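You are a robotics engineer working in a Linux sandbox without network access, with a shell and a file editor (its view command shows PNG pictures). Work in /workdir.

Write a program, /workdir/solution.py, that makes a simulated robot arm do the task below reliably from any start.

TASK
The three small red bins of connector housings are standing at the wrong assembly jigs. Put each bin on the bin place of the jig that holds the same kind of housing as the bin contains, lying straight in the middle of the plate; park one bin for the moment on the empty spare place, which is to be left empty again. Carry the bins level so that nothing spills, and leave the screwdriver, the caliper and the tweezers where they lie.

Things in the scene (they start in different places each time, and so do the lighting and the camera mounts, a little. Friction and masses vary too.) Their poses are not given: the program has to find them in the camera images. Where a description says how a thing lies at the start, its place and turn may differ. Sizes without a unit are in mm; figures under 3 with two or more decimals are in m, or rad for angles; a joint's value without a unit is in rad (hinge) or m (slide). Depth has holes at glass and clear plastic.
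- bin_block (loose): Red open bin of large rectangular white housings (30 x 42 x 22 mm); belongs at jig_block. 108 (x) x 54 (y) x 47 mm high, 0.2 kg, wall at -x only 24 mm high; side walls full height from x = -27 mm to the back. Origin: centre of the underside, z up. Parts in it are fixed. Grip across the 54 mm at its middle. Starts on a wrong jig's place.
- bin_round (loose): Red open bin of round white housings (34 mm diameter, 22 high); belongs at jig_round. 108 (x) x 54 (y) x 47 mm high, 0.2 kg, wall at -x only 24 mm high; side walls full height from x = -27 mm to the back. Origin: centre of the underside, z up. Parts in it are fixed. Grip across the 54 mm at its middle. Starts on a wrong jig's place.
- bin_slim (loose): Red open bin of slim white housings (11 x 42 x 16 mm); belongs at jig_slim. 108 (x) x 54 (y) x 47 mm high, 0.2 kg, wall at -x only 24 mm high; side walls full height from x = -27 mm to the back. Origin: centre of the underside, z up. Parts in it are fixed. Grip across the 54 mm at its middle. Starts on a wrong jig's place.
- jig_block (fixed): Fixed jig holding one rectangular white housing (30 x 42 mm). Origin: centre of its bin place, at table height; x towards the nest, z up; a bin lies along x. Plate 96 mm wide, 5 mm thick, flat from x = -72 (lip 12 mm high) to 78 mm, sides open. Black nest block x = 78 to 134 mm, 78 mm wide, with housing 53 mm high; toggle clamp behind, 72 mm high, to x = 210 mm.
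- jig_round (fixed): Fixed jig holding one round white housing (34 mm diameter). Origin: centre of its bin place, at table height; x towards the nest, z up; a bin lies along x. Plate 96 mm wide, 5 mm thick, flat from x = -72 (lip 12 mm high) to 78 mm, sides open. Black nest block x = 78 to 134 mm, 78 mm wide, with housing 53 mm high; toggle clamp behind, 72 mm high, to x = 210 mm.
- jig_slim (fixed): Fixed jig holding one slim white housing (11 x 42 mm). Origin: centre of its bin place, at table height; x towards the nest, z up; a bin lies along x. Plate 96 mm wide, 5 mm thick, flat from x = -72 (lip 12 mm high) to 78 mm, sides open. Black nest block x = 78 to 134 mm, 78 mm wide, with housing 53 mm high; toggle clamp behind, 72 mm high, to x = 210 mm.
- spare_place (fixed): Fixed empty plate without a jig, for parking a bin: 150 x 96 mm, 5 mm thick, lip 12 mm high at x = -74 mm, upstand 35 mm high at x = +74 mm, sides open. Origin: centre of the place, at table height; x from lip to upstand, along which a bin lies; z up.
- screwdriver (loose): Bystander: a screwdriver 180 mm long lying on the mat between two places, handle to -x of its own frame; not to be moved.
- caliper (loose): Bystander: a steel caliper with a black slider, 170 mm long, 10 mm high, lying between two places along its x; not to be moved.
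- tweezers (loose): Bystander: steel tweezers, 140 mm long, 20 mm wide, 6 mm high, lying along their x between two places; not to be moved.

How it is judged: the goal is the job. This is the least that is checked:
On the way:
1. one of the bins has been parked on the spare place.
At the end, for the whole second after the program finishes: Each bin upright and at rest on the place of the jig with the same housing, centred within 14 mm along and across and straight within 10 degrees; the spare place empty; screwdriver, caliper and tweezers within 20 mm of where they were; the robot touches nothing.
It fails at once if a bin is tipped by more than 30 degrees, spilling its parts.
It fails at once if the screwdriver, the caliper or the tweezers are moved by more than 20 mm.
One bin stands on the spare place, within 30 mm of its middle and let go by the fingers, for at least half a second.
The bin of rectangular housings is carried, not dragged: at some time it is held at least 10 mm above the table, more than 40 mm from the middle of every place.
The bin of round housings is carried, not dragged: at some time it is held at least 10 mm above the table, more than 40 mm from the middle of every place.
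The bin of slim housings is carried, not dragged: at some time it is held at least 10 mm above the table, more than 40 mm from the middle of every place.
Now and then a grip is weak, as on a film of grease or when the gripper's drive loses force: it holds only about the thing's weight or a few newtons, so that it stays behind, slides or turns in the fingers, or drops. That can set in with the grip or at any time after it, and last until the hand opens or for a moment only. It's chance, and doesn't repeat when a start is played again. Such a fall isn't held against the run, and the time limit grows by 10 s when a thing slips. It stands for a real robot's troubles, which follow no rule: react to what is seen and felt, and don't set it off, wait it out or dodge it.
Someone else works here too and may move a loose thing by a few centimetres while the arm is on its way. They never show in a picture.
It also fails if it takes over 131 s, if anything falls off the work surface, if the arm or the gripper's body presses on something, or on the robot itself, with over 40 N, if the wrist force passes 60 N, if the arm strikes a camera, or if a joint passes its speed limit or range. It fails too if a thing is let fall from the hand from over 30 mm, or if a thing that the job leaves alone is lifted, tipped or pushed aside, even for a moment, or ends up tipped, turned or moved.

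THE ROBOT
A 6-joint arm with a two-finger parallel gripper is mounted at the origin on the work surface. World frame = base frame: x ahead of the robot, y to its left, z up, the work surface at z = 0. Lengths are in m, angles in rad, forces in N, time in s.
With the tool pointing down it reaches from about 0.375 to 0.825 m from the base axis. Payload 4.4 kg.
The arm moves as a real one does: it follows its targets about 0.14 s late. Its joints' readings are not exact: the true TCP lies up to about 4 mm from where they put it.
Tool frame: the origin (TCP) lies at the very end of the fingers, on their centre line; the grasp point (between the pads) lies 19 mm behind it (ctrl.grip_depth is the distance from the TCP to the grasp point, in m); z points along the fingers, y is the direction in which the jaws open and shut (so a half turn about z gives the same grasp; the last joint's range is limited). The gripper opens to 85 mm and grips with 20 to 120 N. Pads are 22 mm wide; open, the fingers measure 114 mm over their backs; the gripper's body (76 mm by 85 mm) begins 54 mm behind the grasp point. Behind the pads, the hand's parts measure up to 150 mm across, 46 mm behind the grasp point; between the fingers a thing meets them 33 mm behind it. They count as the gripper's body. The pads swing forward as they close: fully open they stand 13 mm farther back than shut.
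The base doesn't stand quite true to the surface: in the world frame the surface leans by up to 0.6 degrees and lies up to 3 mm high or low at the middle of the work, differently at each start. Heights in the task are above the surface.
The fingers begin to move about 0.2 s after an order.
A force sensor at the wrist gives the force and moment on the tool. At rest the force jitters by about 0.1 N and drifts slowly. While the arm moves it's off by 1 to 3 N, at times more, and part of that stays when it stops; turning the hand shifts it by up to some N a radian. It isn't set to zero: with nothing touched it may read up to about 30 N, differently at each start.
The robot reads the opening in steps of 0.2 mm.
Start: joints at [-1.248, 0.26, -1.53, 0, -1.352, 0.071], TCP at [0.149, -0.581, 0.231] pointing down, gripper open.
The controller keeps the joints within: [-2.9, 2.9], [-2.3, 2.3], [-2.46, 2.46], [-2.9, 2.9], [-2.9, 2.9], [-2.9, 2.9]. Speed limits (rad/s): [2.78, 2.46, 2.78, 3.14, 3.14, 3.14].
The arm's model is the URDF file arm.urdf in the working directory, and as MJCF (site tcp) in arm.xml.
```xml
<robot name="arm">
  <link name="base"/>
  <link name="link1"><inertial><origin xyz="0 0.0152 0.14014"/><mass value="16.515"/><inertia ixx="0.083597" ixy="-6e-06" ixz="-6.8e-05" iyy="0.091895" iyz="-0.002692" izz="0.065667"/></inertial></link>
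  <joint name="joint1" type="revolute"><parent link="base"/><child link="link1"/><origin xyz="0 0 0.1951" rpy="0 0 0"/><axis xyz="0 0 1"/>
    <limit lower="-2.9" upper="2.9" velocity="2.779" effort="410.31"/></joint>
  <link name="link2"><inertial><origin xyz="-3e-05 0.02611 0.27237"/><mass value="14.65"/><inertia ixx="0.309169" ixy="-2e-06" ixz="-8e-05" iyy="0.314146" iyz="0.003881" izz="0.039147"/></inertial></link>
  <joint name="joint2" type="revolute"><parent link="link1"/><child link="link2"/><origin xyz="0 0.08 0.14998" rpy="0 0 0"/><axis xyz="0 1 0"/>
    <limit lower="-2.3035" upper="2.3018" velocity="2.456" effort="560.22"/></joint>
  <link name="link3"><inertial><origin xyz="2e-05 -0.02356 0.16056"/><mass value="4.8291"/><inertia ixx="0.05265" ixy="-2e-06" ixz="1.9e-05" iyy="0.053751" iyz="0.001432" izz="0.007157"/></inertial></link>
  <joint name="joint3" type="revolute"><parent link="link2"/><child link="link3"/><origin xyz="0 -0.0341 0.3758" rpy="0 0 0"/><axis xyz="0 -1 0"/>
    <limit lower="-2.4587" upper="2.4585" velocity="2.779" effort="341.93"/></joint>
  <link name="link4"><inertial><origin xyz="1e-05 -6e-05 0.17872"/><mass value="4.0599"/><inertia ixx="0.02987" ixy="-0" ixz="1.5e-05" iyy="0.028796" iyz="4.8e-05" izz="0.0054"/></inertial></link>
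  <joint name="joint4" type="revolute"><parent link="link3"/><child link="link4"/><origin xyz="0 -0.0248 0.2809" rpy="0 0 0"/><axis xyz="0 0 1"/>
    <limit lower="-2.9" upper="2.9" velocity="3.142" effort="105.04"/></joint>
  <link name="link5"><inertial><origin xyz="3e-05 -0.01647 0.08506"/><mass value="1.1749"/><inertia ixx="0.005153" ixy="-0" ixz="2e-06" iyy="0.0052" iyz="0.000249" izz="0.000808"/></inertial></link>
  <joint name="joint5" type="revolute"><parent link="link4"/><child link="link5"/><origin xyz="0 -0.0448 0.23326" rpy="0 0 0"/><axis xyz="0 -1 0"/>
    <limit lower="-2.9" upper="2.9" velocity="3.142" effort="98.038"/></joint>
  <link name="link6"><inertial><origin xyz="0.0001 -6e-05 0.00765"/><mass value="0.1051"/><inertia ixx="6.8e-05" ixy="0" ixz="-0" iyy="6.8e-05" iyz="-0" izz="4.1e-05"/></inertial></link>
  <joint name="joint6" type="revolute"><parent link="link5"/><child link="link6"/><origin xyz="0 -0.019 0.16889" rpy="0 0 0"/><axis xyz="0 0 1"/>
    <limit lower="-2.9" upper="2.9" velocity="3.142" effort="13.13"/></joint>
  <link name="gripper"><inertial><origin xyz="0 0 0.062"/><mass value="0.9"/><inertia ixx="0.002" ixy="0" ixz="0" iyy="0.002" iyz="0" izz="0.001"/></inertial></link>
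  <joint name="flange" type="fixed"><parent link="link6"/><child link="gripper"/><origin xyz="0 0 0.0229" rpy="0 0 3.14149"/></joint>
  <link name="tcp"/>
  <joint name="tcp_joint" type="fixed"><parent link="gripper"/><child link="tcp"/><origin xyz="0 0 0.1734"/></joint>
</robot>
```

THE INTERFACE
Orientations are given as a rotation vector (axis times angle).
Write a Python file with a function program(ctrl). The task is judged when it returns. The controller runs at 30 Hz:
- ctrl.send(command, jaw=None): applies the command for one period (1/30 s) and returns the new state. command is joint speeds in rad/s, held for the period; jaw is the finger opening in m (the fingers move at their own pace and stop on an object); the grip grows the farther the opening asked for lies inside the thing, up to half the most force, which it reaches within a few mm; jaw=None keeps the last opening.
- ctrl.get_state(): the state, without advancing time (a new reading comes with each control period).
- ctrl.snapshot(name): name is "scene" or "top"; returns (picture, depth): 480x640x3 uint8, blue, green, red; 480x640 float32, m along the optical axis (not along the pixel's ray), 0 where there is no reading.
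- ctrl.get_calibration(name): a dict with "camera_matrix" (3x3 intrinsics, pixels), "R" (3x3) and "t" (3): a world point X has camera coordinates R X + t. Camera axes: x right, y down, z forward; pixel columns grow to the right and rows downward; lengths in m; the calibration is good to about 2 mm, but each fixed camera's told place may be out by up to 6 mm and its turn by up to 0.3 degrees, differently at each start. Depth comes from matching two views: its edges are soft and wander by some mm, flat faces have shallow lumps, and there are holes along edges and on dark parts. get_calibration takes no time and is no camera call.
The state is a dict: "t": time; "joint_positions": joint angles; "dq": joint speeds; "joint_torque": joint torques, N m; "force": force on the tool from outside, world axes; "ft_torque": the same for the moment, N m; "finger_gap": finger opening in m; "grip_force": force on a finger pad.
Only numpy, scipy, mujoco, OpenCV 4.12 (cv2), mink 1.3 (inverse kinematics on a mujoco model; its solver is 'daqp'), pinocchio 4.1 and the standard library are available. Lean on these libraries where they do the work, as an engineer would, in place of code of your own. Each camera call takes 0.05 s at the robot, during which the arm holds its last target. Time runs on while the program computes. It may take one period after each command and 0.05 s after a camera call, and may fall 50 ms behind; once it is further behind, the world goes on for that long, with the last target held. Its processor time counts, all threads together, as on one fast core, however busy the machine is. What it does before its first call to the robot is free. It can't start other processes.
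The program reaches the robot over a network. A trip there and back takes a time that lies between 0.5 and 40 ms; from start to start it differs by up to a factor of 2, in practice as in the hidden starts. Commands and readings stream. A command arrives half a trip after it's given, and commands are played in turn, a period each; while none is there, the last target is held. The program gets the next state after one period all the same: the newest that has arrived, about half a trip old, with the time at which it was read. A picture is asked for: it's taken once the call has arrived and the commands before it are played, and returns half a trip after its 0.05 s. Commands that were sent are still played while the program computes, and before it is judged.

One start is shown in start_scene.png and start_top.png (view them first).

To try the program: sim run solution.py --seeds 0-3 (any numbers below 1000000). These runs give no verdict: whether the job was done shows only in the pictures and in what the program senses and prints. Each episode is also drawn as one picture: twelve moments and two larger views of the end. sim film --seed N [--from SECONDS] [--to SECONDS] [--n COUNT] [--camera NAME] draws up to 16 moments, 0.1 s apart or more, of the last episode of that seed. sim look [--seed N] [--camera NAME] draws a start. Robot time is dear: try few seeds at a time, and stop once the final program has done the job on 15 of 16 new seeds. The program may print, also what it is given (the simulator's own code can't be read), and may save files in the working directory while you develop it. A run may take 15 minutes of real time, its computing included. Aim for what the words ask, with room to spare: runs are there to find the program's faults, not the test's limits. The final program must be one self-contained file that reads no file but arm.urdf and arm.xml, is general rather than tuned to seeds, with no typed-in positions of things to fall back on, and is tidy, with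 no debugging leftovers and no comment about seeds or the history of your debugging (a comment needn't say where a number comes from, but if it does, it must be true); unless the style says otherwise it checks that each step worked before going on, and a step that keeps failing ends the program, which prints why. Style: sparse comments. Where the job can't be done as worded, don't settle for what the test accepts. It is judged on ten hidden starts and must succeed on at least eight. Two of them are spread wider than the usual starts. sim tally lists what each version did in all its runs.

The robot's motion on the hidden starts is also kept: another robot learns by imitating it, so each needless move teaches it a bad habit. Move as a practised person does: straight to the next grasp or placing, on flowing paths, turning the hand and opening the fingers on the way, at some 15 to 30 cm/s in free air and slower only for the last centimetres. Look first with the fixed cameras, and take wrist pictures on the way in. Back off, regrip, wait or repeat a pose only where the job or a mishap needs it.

View /workdir/start_scene.png

View /workdir/start_top.png

```bash
cd /workdir; ls -la; cat arm.xml; sim --help; sim run --help; sim look --help; nproc
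```

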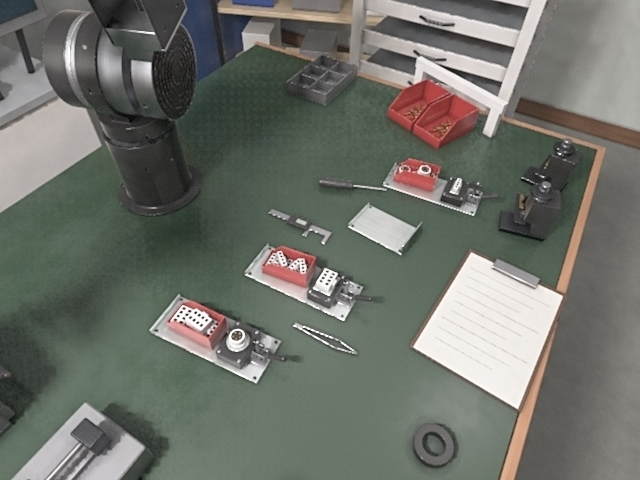

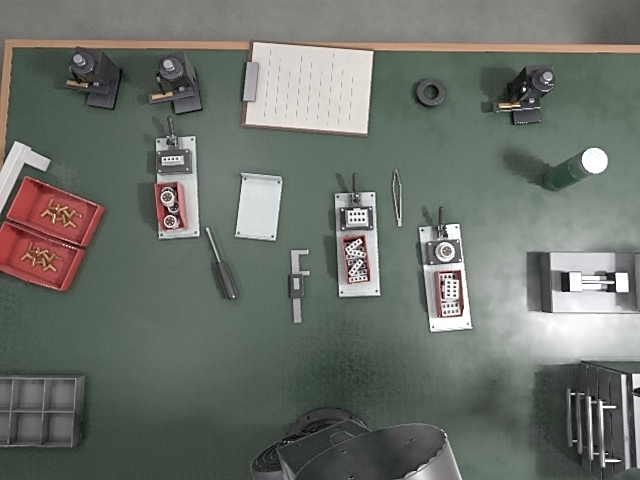

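```text
total 852
drwxr-xr-x  3 agent agent   4096 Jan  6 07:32 .
drwxr-xr-x 23 root  root    4096 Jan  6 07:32 ..
-rw-r--r--  1 agent agent   3039 Jan  1  1970 arm.urdf
-rw-r--r--  1 agent agent   2074 Jan  1  1970 arm.xml
drwxr-xr-x  2 agent agent   4096 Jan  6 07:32 pics
-rw-r--r--  1 agent agent 428581 Jan  1  1970 start_scene.png
-rw-r--r--  1 agent agent 420881 Jan  1  1970 start_top.png
<mujoco model="arm">
  <compiler angle="radian" eulerseq="XYZ"/>
  <worldbody>
    <body name="link1" pos="0 0 0.1951" euler="0 0 0">
      <joint name="joint1" axis="0 0 1" range="-2.9 2.9" armature="19.8"/>
      <inertial pos="0 0.0152 0.14014" mass="16.515" fullinertia="0.083597 0.091895 0.065667 -6e-06 -6.8e-05 -0.002692"/>
      <body name="link2" pos="0 0.08 0.14998" euler="0 0 0">
        <joint name="joint2" axis="0 1 0" range="-2.3035 2.3018" armature="60.9"/>
        <inertial pos="-3e-05 0.02611 0.27237" mass="14.65" fullinertia="0.309169 0.314146 0.039147 -2e-06 -8e-05 0.003881"/>
        <body name="link3" pos="0 -0.0341 0.3758" euler="0 0 0">
          <joint name="joint3" axis="0 -1 0" range="-2.4587 2.4585" armature="18.8"/>
          <inertial pos="2e-05 -0.02356 0.16056" mass="4.8291" fullinertia="0.05265 0.053751 0.007157 -2e-06 1.9e-05 0.001432"/>
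          <body name="link4" pos="0 -0.0248 0.2809" euler="0 0 0">
            <joint name="joint4" axis="0 0 1" range="-2.9 2.9" armature="0.999"/>
            <inertial pos="1e-05 -6e-05 0.17872" mass="4.0599" fullinertia="0.02987 0.028796 0.0054 -0 1.5e-05 4.8e-05"/>
            <body name="link5" pos="0 -0.0448 0.23326" euler="0 0 0">
              <joint name="joint5" axis="0 -1 0" range="-2.9 2.9" armature="0.68"/>
              <inertial pos="3e-05 -0.01647 0.08506" mass="1.1749" fullinertia="0.005153 0.0052 0.000808 -0 2e-06 0.000249"/>
              <body name="link6" pos="0 -0.019 0.16889" euler="0 0 0">
                <joint name="joint6" axis="0 0 1" range="-2.9 2.9" armature="0.0923"/>
                <inertial pos="0.0001 -6e-05 0.00765" mass="0.1051" fullinertia="6.8e-05 6.8e-05 4.1e-05 0 -0 -0"/>
                <body name="gripper" pos="0 0 0.0229" euler="0 0 3.14149">
                  <inertial pos="0 0 0.062" mass="0.9" diaginertia="0.002 0.002 0.001"/>
                  <site name="tcp" pos="0 0 0.1734"/>
                </body>
              </body>
            </body>
          </body>
        </body>
      </body>
    </body>
  </worldbody>
</mujoco>usage: sim [-h] {run,look,film,tally} ...

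positional arguments:
  {run,look,film,tally}

options:
  -h, --help            show this help message and exit
usage: sim run [-h] [--seeds SEEDS] [--film] program

positional arguments:
  program

options:
  -h, --help     show this help message and exit
  --seeds SEEDS
  --film
usage: sim look [-h] [--seed SEED] [--camera CAMERA]

options:
  -h, --help       show this help message and exit
  --seed SEED
  --camera CAMERA
4
```

```bash
cd /workdir; mkdir -p data; cat > grab.py <<'E'
import numpy as np, pickle, time, os
def program(ctrl):
    out={'state':ctrl.get_state()}
    for n in ('top','scene'):
        out[n]=[ctrl.snapshot(n) for _ in range(3)]
        out[n+'_cal']=ctrl.get_calibration(n)
    print(out['state'], out['top_cal'], out['scene_cal'], ctrl.grip_depth, [a for a in dir(ctrl) if a[0]!='_'], ctrl.get_state()['t'])
    k=len(os.listdir('data'))
    pickle.dump(out,open(f'data/s{k}.pkl','wb'))
E
sim run grab.py --seeds 0-0; sim look --seed 1 --camera top; ls pics data; sim tally
```

```text
seed 0: ran (1.65 s)
  peaks (forces smoothed over 0.04 s; joint_speed as a share of its limit): {'wrist_N': 0.02, 'joint_speed': 0.0}
  printed:
    {'t': 0.0, 'joint_positions': array([-1.24780313e+00,  2.60503226e-01, -1.53043849e+00,  7.92984433e-05,
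           -1.35170006e+00,  7.12872065e-02]), 'dq': array([ 0.00179301, -0.00111439, -0.00365971, -0.00147368, -0.0032241 ,
           -0.00013288]), 'joint_torque': array([-1.75158461e-01, -7.24710212e+01,  3.59899746e+01, -1.31816459e+00,
           -4.05225137e-03,  2.15973375e-03]), 'force': array([  3.41591143,   6.4991593 , -10.88186708]), 'ft_torque': array([ 0.22393462, -0.01330971,  0.06316175]), 'grip_force': 0.0, 'finger_gap': 0.08533} {'camera_matrix': array([[503.24038375,   0.        , 327.72085023],
           [  0.        , 503.24038375, 241.76179055],
           [  0.        ,   0.        ,   1.        ]]), 'R': array([[-0.0073483 , -0.99996696, -0.0034754 ],
           [-0.99607961,  0.00762604, -0.08813206],
           [ 0.08815565,  0.00281415, -0.99610274]]), 't': array([0.01220816, 0.47794966, 1.13943946])} {'camera_matrix': array([[444.76681503,   0.        , 317.96764577],
           [  0.        , 444.76681503, 235.94785015],
           [  0.        ,   0.        ,   1.        ]]), 'R': array([[ 0.8478123 ,  0.53028748,  0.00308103],
           [ 0.41162176, -0.6544068 , -0.63428642],
           [-0.3343379 ,  0.53902405, -0.773092  ]]), 't': array([-0.4050653 , -0.15356818,  1.19500903])} 0.0187 ['PlanningError', 'get_calibration', 'get_state', 'grip_depth', 'send', 'snapshot'] 0.35
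1 run
picture: /workdir/pics/look_1.png
data:
s0.pkl

pics:
look_1.png
version 1, grab.py: 1 runs, on seeds 0; peak wrist force 0 N, highest fall 0 mm, largest shift of a thing to be left alone 0 mm
The program as it stands hasn't run.
```

```bash
cd /workdir; cat > viz.py <<'E'
import pickle,cv2,numpy as np,sys
d=pickle.load(open(sys.argv[1],'rb'))
def cloud(dep,c):
    K=c['camera_matrix'];v,u=np.mgrid[:480,:640]
    P=np.stack([(u-K[0,2])/K[0,0]*dep,(v-K[1,2])/K[1,1]*dep,dep],-1)
    return (P-c['t'])@c['R']
for n,(a,b,c_,e) in (('top',(130,490,100,350)),('scene',(130,510,140,400))):
    im,dep=d[n][0];c=d[n+'_cal'];print(-c['R'].T@c['t'])
    W=cloud(dep,c);z=W[...,2]
    h=cv2.applyColorMap(np.clip((z+.01)/.08*255,0,255).astype('u1'),cv2.COLORMAP_TURBO);h[dep==0]=0
    o=np.vstack([cv2.resize(x[c_:e,a:b],None,fx=4,fy=4,interpolation=cv2.INTER_CUBIC if x is im else cv2.INTER_NEAREST) for x in (im,h)])
    cv2.imwrite(f'pics/v_{n}.png',o)
    print(np.std(im.astype(float)-d[n][1][0]),np.median(np.abs(dep-d[n][1][1])))
E
python3 viz.py data/s0.pkl; for s in 2 3 4 5 6 7; do sim look --seed $s --camera top; done; python3 -c "
import cv2,numpy as np
I=[cv2.imread(f'pics/look_{i}.png') for i in range(1,7)];print(I[0].shape)
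cv2.imwrite('pics/m.png',np.vstack([np.hstack(I[:3]),np.hstack(I[3:])]))"
```

View /workdir/pics/v_top.png

View /workdir/pics/v_scene.png

View /workdir/pics/m.png

```text
[0.37571759 0.00535633 1.17716388]
2.8289605594949037 0.0026117563
[ 0.80616816 -0.52983361  0.82769373]
2.332135087034473 0.002505064
picture: /workdir/pics/look_2.png
picture: /workdir/pics/look_3.png
picture: /workdir/pics/look_4.png
picture: /workdir/pics/look_5.png
picture: /workdir/pics/look_6.png
picture: /workdir/pics/look_7.png
(480, 640, 3)
```

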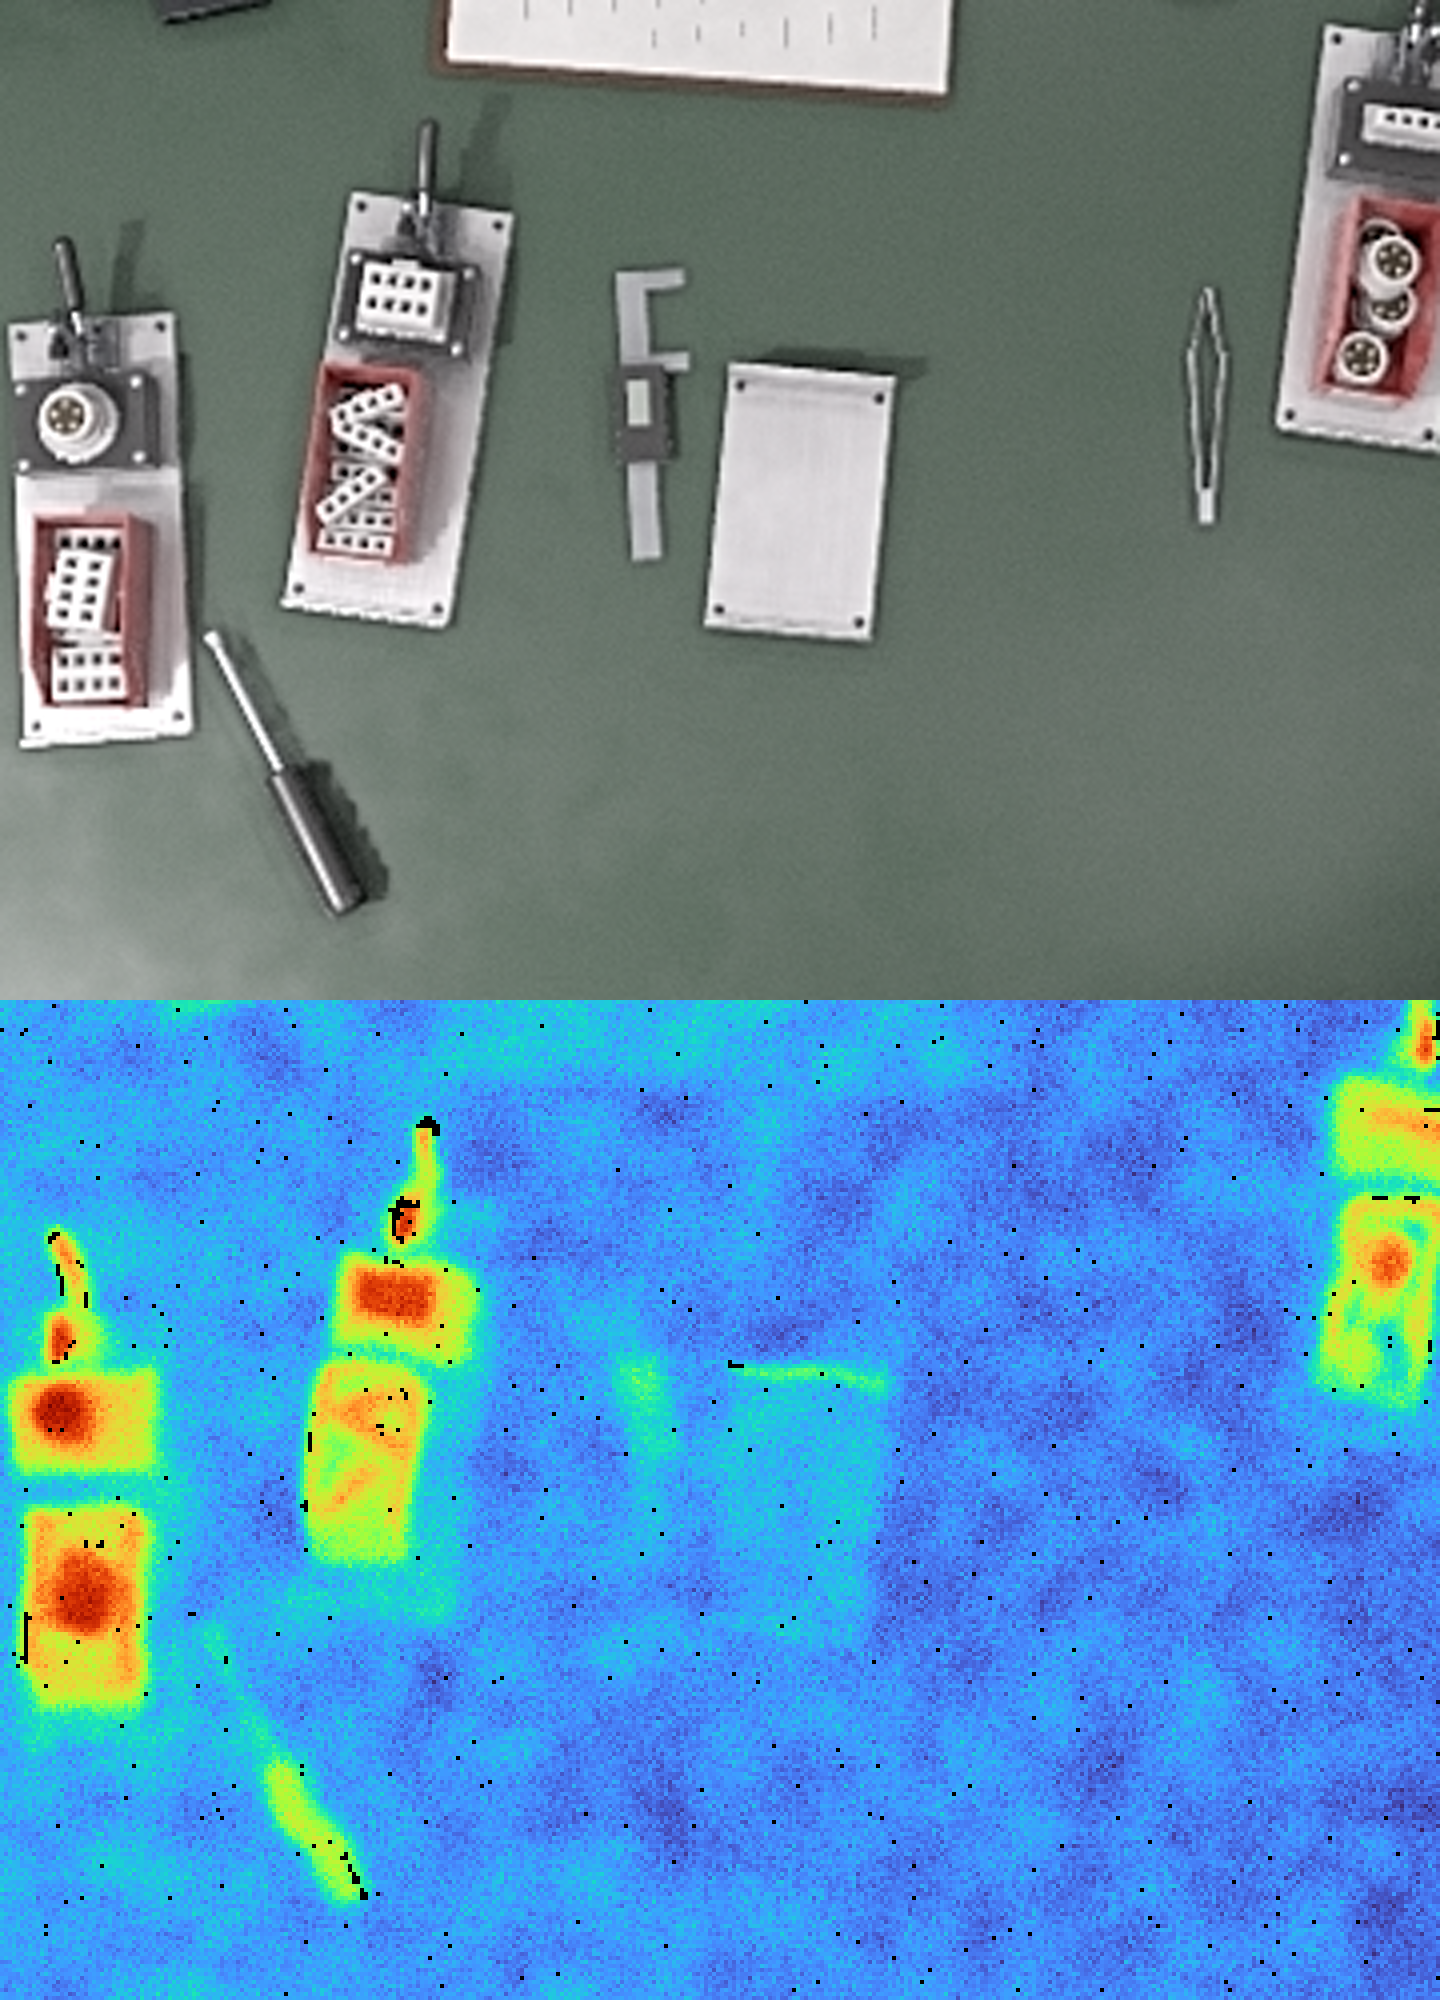

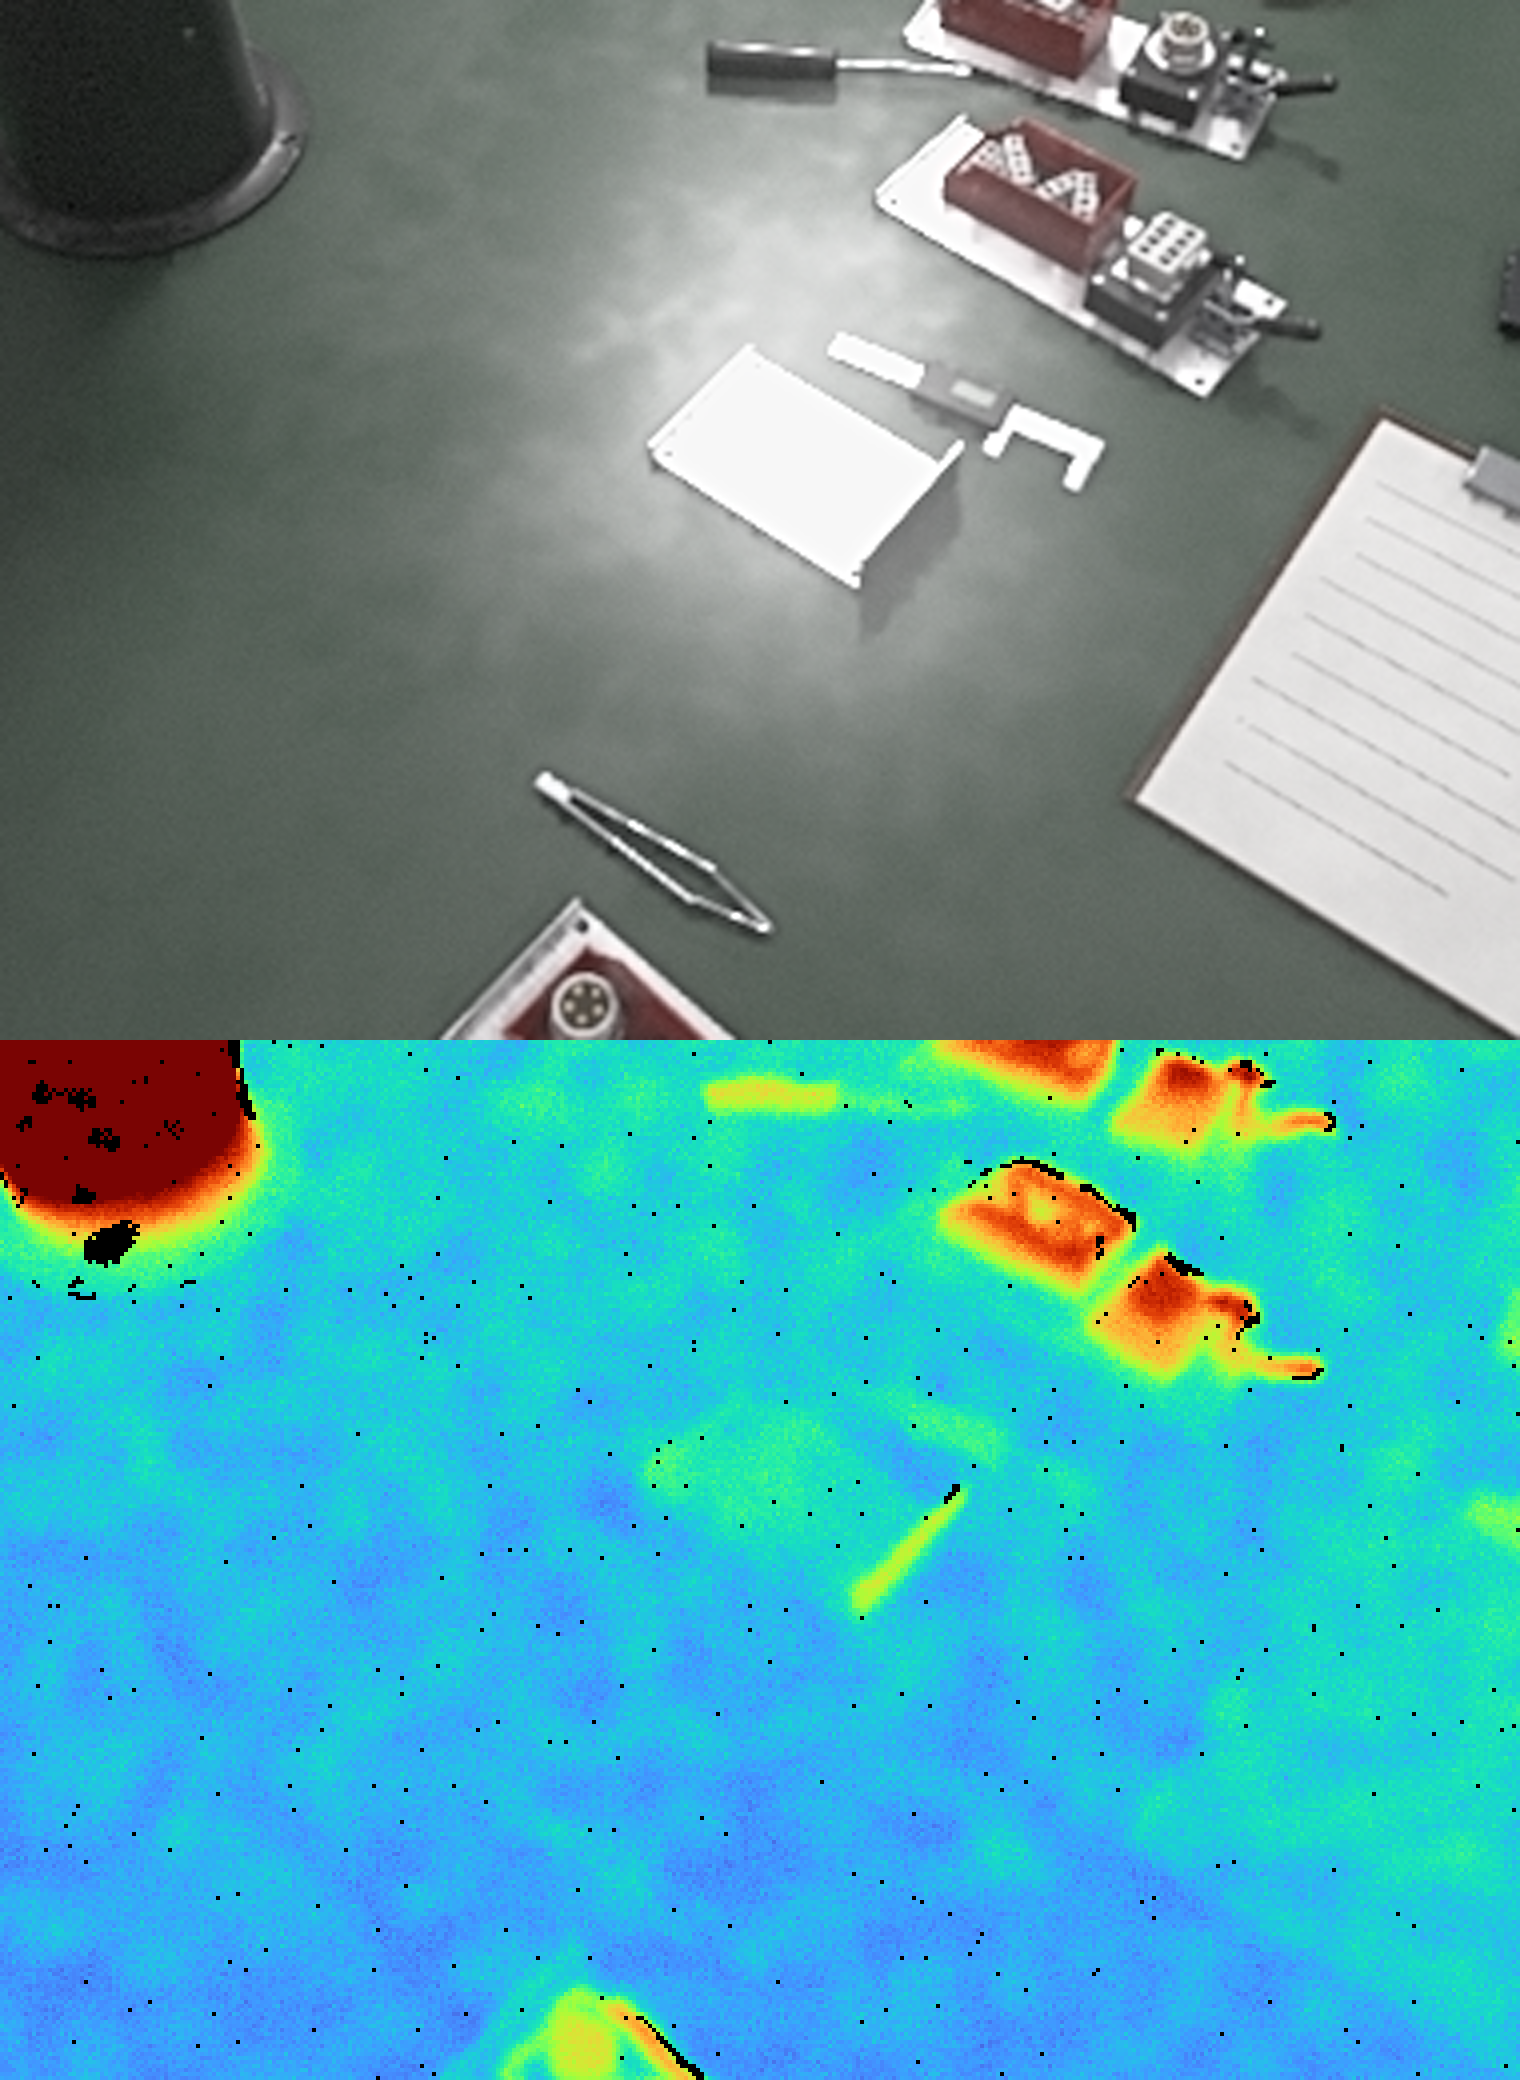

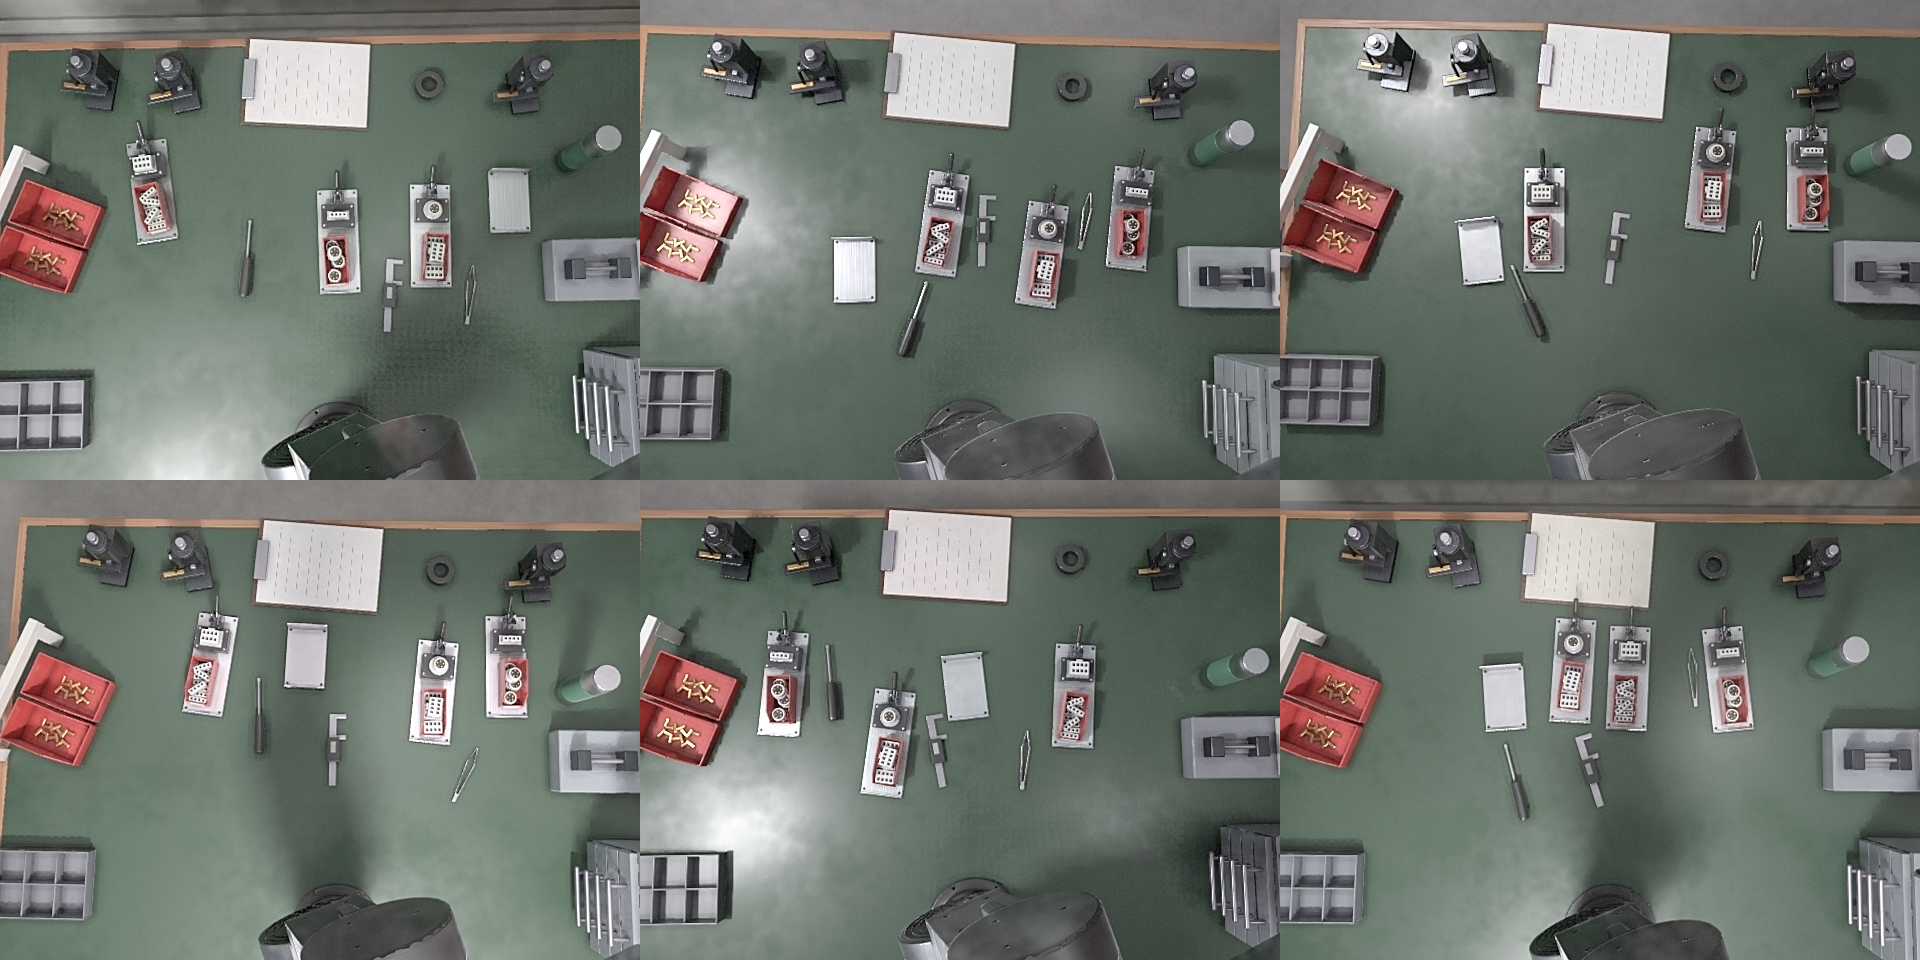

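```bash
cd /workdir; sed -i '/print(/d; s/range(3)/range(2)/' grab.py; sim run grab.py --seeds 1-11 | grep -v peaks; ls data; cat > viz2.py <<'E'
import pickle,cv2,numpy as np,sys
def cloud(dep,c):
    K=c['camera_matrix'];v,u=np.mgrid[:480,:640]
    P=np.stack([(u-K[0,2])/K[0,0]*dep,(v-K[1,2])/K[1,1]*dep,dep],-1)
    return (P-c['t'])@c['R']
import glob
I=[]
for f in sorted(glob.glob('data/s*.pkl'),key=lambda s:int(s[6:-4])):
    d=pickle.load(open(f,'rb'));I.append(d['scene'][0][0])
    print(f,[np.round(-d[n+'_cal']['R'].T@d[n+'_cal']['t'],3) for n in('top','scene')])
cv2.imwrite('pics/m.png',np.vstack([np.hstack(I[i:i+3]) for i in (0,3,6,9)]))
d=pickle.load(open('data/s0.pkl','rb'))
H=np.zeros((750,900))
for n in ('top','scene'):
    dep=d[n][0][1];W=cloud(dep,d[n+'_cal'])[dep>0]
    r=((1.1-W[:,0])/.002).astype(int);c=((.9-W[:,1])/.002).astype(int);ok=(r>=0)&(r<750)&(c>=0)&(c<900)
    np.maximum.at(H,(r[ok],c[ok]),W[ok,2])
H=cv2.dilate(H,np.ones((2,2)))
o=cv2.applyColorMap(np.clip(H/.4*255,0,255).astype('u1'),cv2.COLORMAP_TURBO)
for x in np.arange(0,1.01,.2): cv2.line(o,(0,int((1.1-x)/.002)),(900,int((1.1-x)/.002)),(255,255,255))
for y in np.arange(-.8,.81,.2): cv2.line(o,(int((.9-y)/.002),0),(int((.9-y)/.002),750),(255,255,255))
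cv2.imwrite('pics/h.png',o)
E
python3 viz2.py
```

View /workdir/pics/m.png

View /workdir/pics/h.png

```text
seed 1: ran (1.52 s)
seed 2: ran (1.53 s)
seed 3: ran (1.53 s)
seed 4: ran (1.55 s)
seed 5: ran (1.54 s)
seed 6: ran (1.54 s)
seed 7: ran (1.54 s)
seed 8: ran (1.52 s)
seed 9: ran (1.54 s)
seed 10: ran (1.54 s)
seed 11: ran (1.54 s)
11 run
s0.pkl
s1.pkl
s10.pkl
s11.pkl
s2.pkl
s3.pkl
s4.pkl
s5.pkl
s6.pkl
s7.pkl
s8.pkl
s9.pkl
data/s0.pkl [array([0.376, 0.005, 1.177]), array([ 0.806, -0.53 ,  0.828])]
data/s1.pkl [array([0.368, 0.023, 1.196]), array([ 0.815, -0.546,  0.787])]
data/s2.pkl [array([0.371, 0.019, 1.199]), array([ 0.816, -0.537,  0.815])]
data/s3.pkl [array([0.366, 0.011, 1.203]), array([ 0.827, -0.508,  0.817])]
data/s4.pkl [array([0.367, 0.031, 1.2  ]), array([ 0.824, -0.525,  0.81 ])]
data/s5.pkl [array([0.349, 0.003, 1.18 ]), array([ 0.797, -0.549,  0.787])]
data/s6.pkl [array([0.368, 0.024, 1.186]), array([ 0.813, -0.544,  0.808])]
data/s7.pkl [array([0.404, 0.006, 1.192]), array([ 0.814, -0.532,  0.82 ])]
data/s8.pkl [array([0.394, 0.032, 1.191]), array([ 0.842, -0.525,  0.788])]
data/s9.pkl [array([0.403, 0.008, 1.208]), array([ 0.815, -0.523,  0.809])]
data/s10.pkl [array([0.376, 0.026, 1.2  ]), array([ 0.819, -0.515,  0.8  ])]
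data/s11.pkl [array([0.36 , 0.018, 1.203]), array([ 0.798, -0.506,  0.813])]
```

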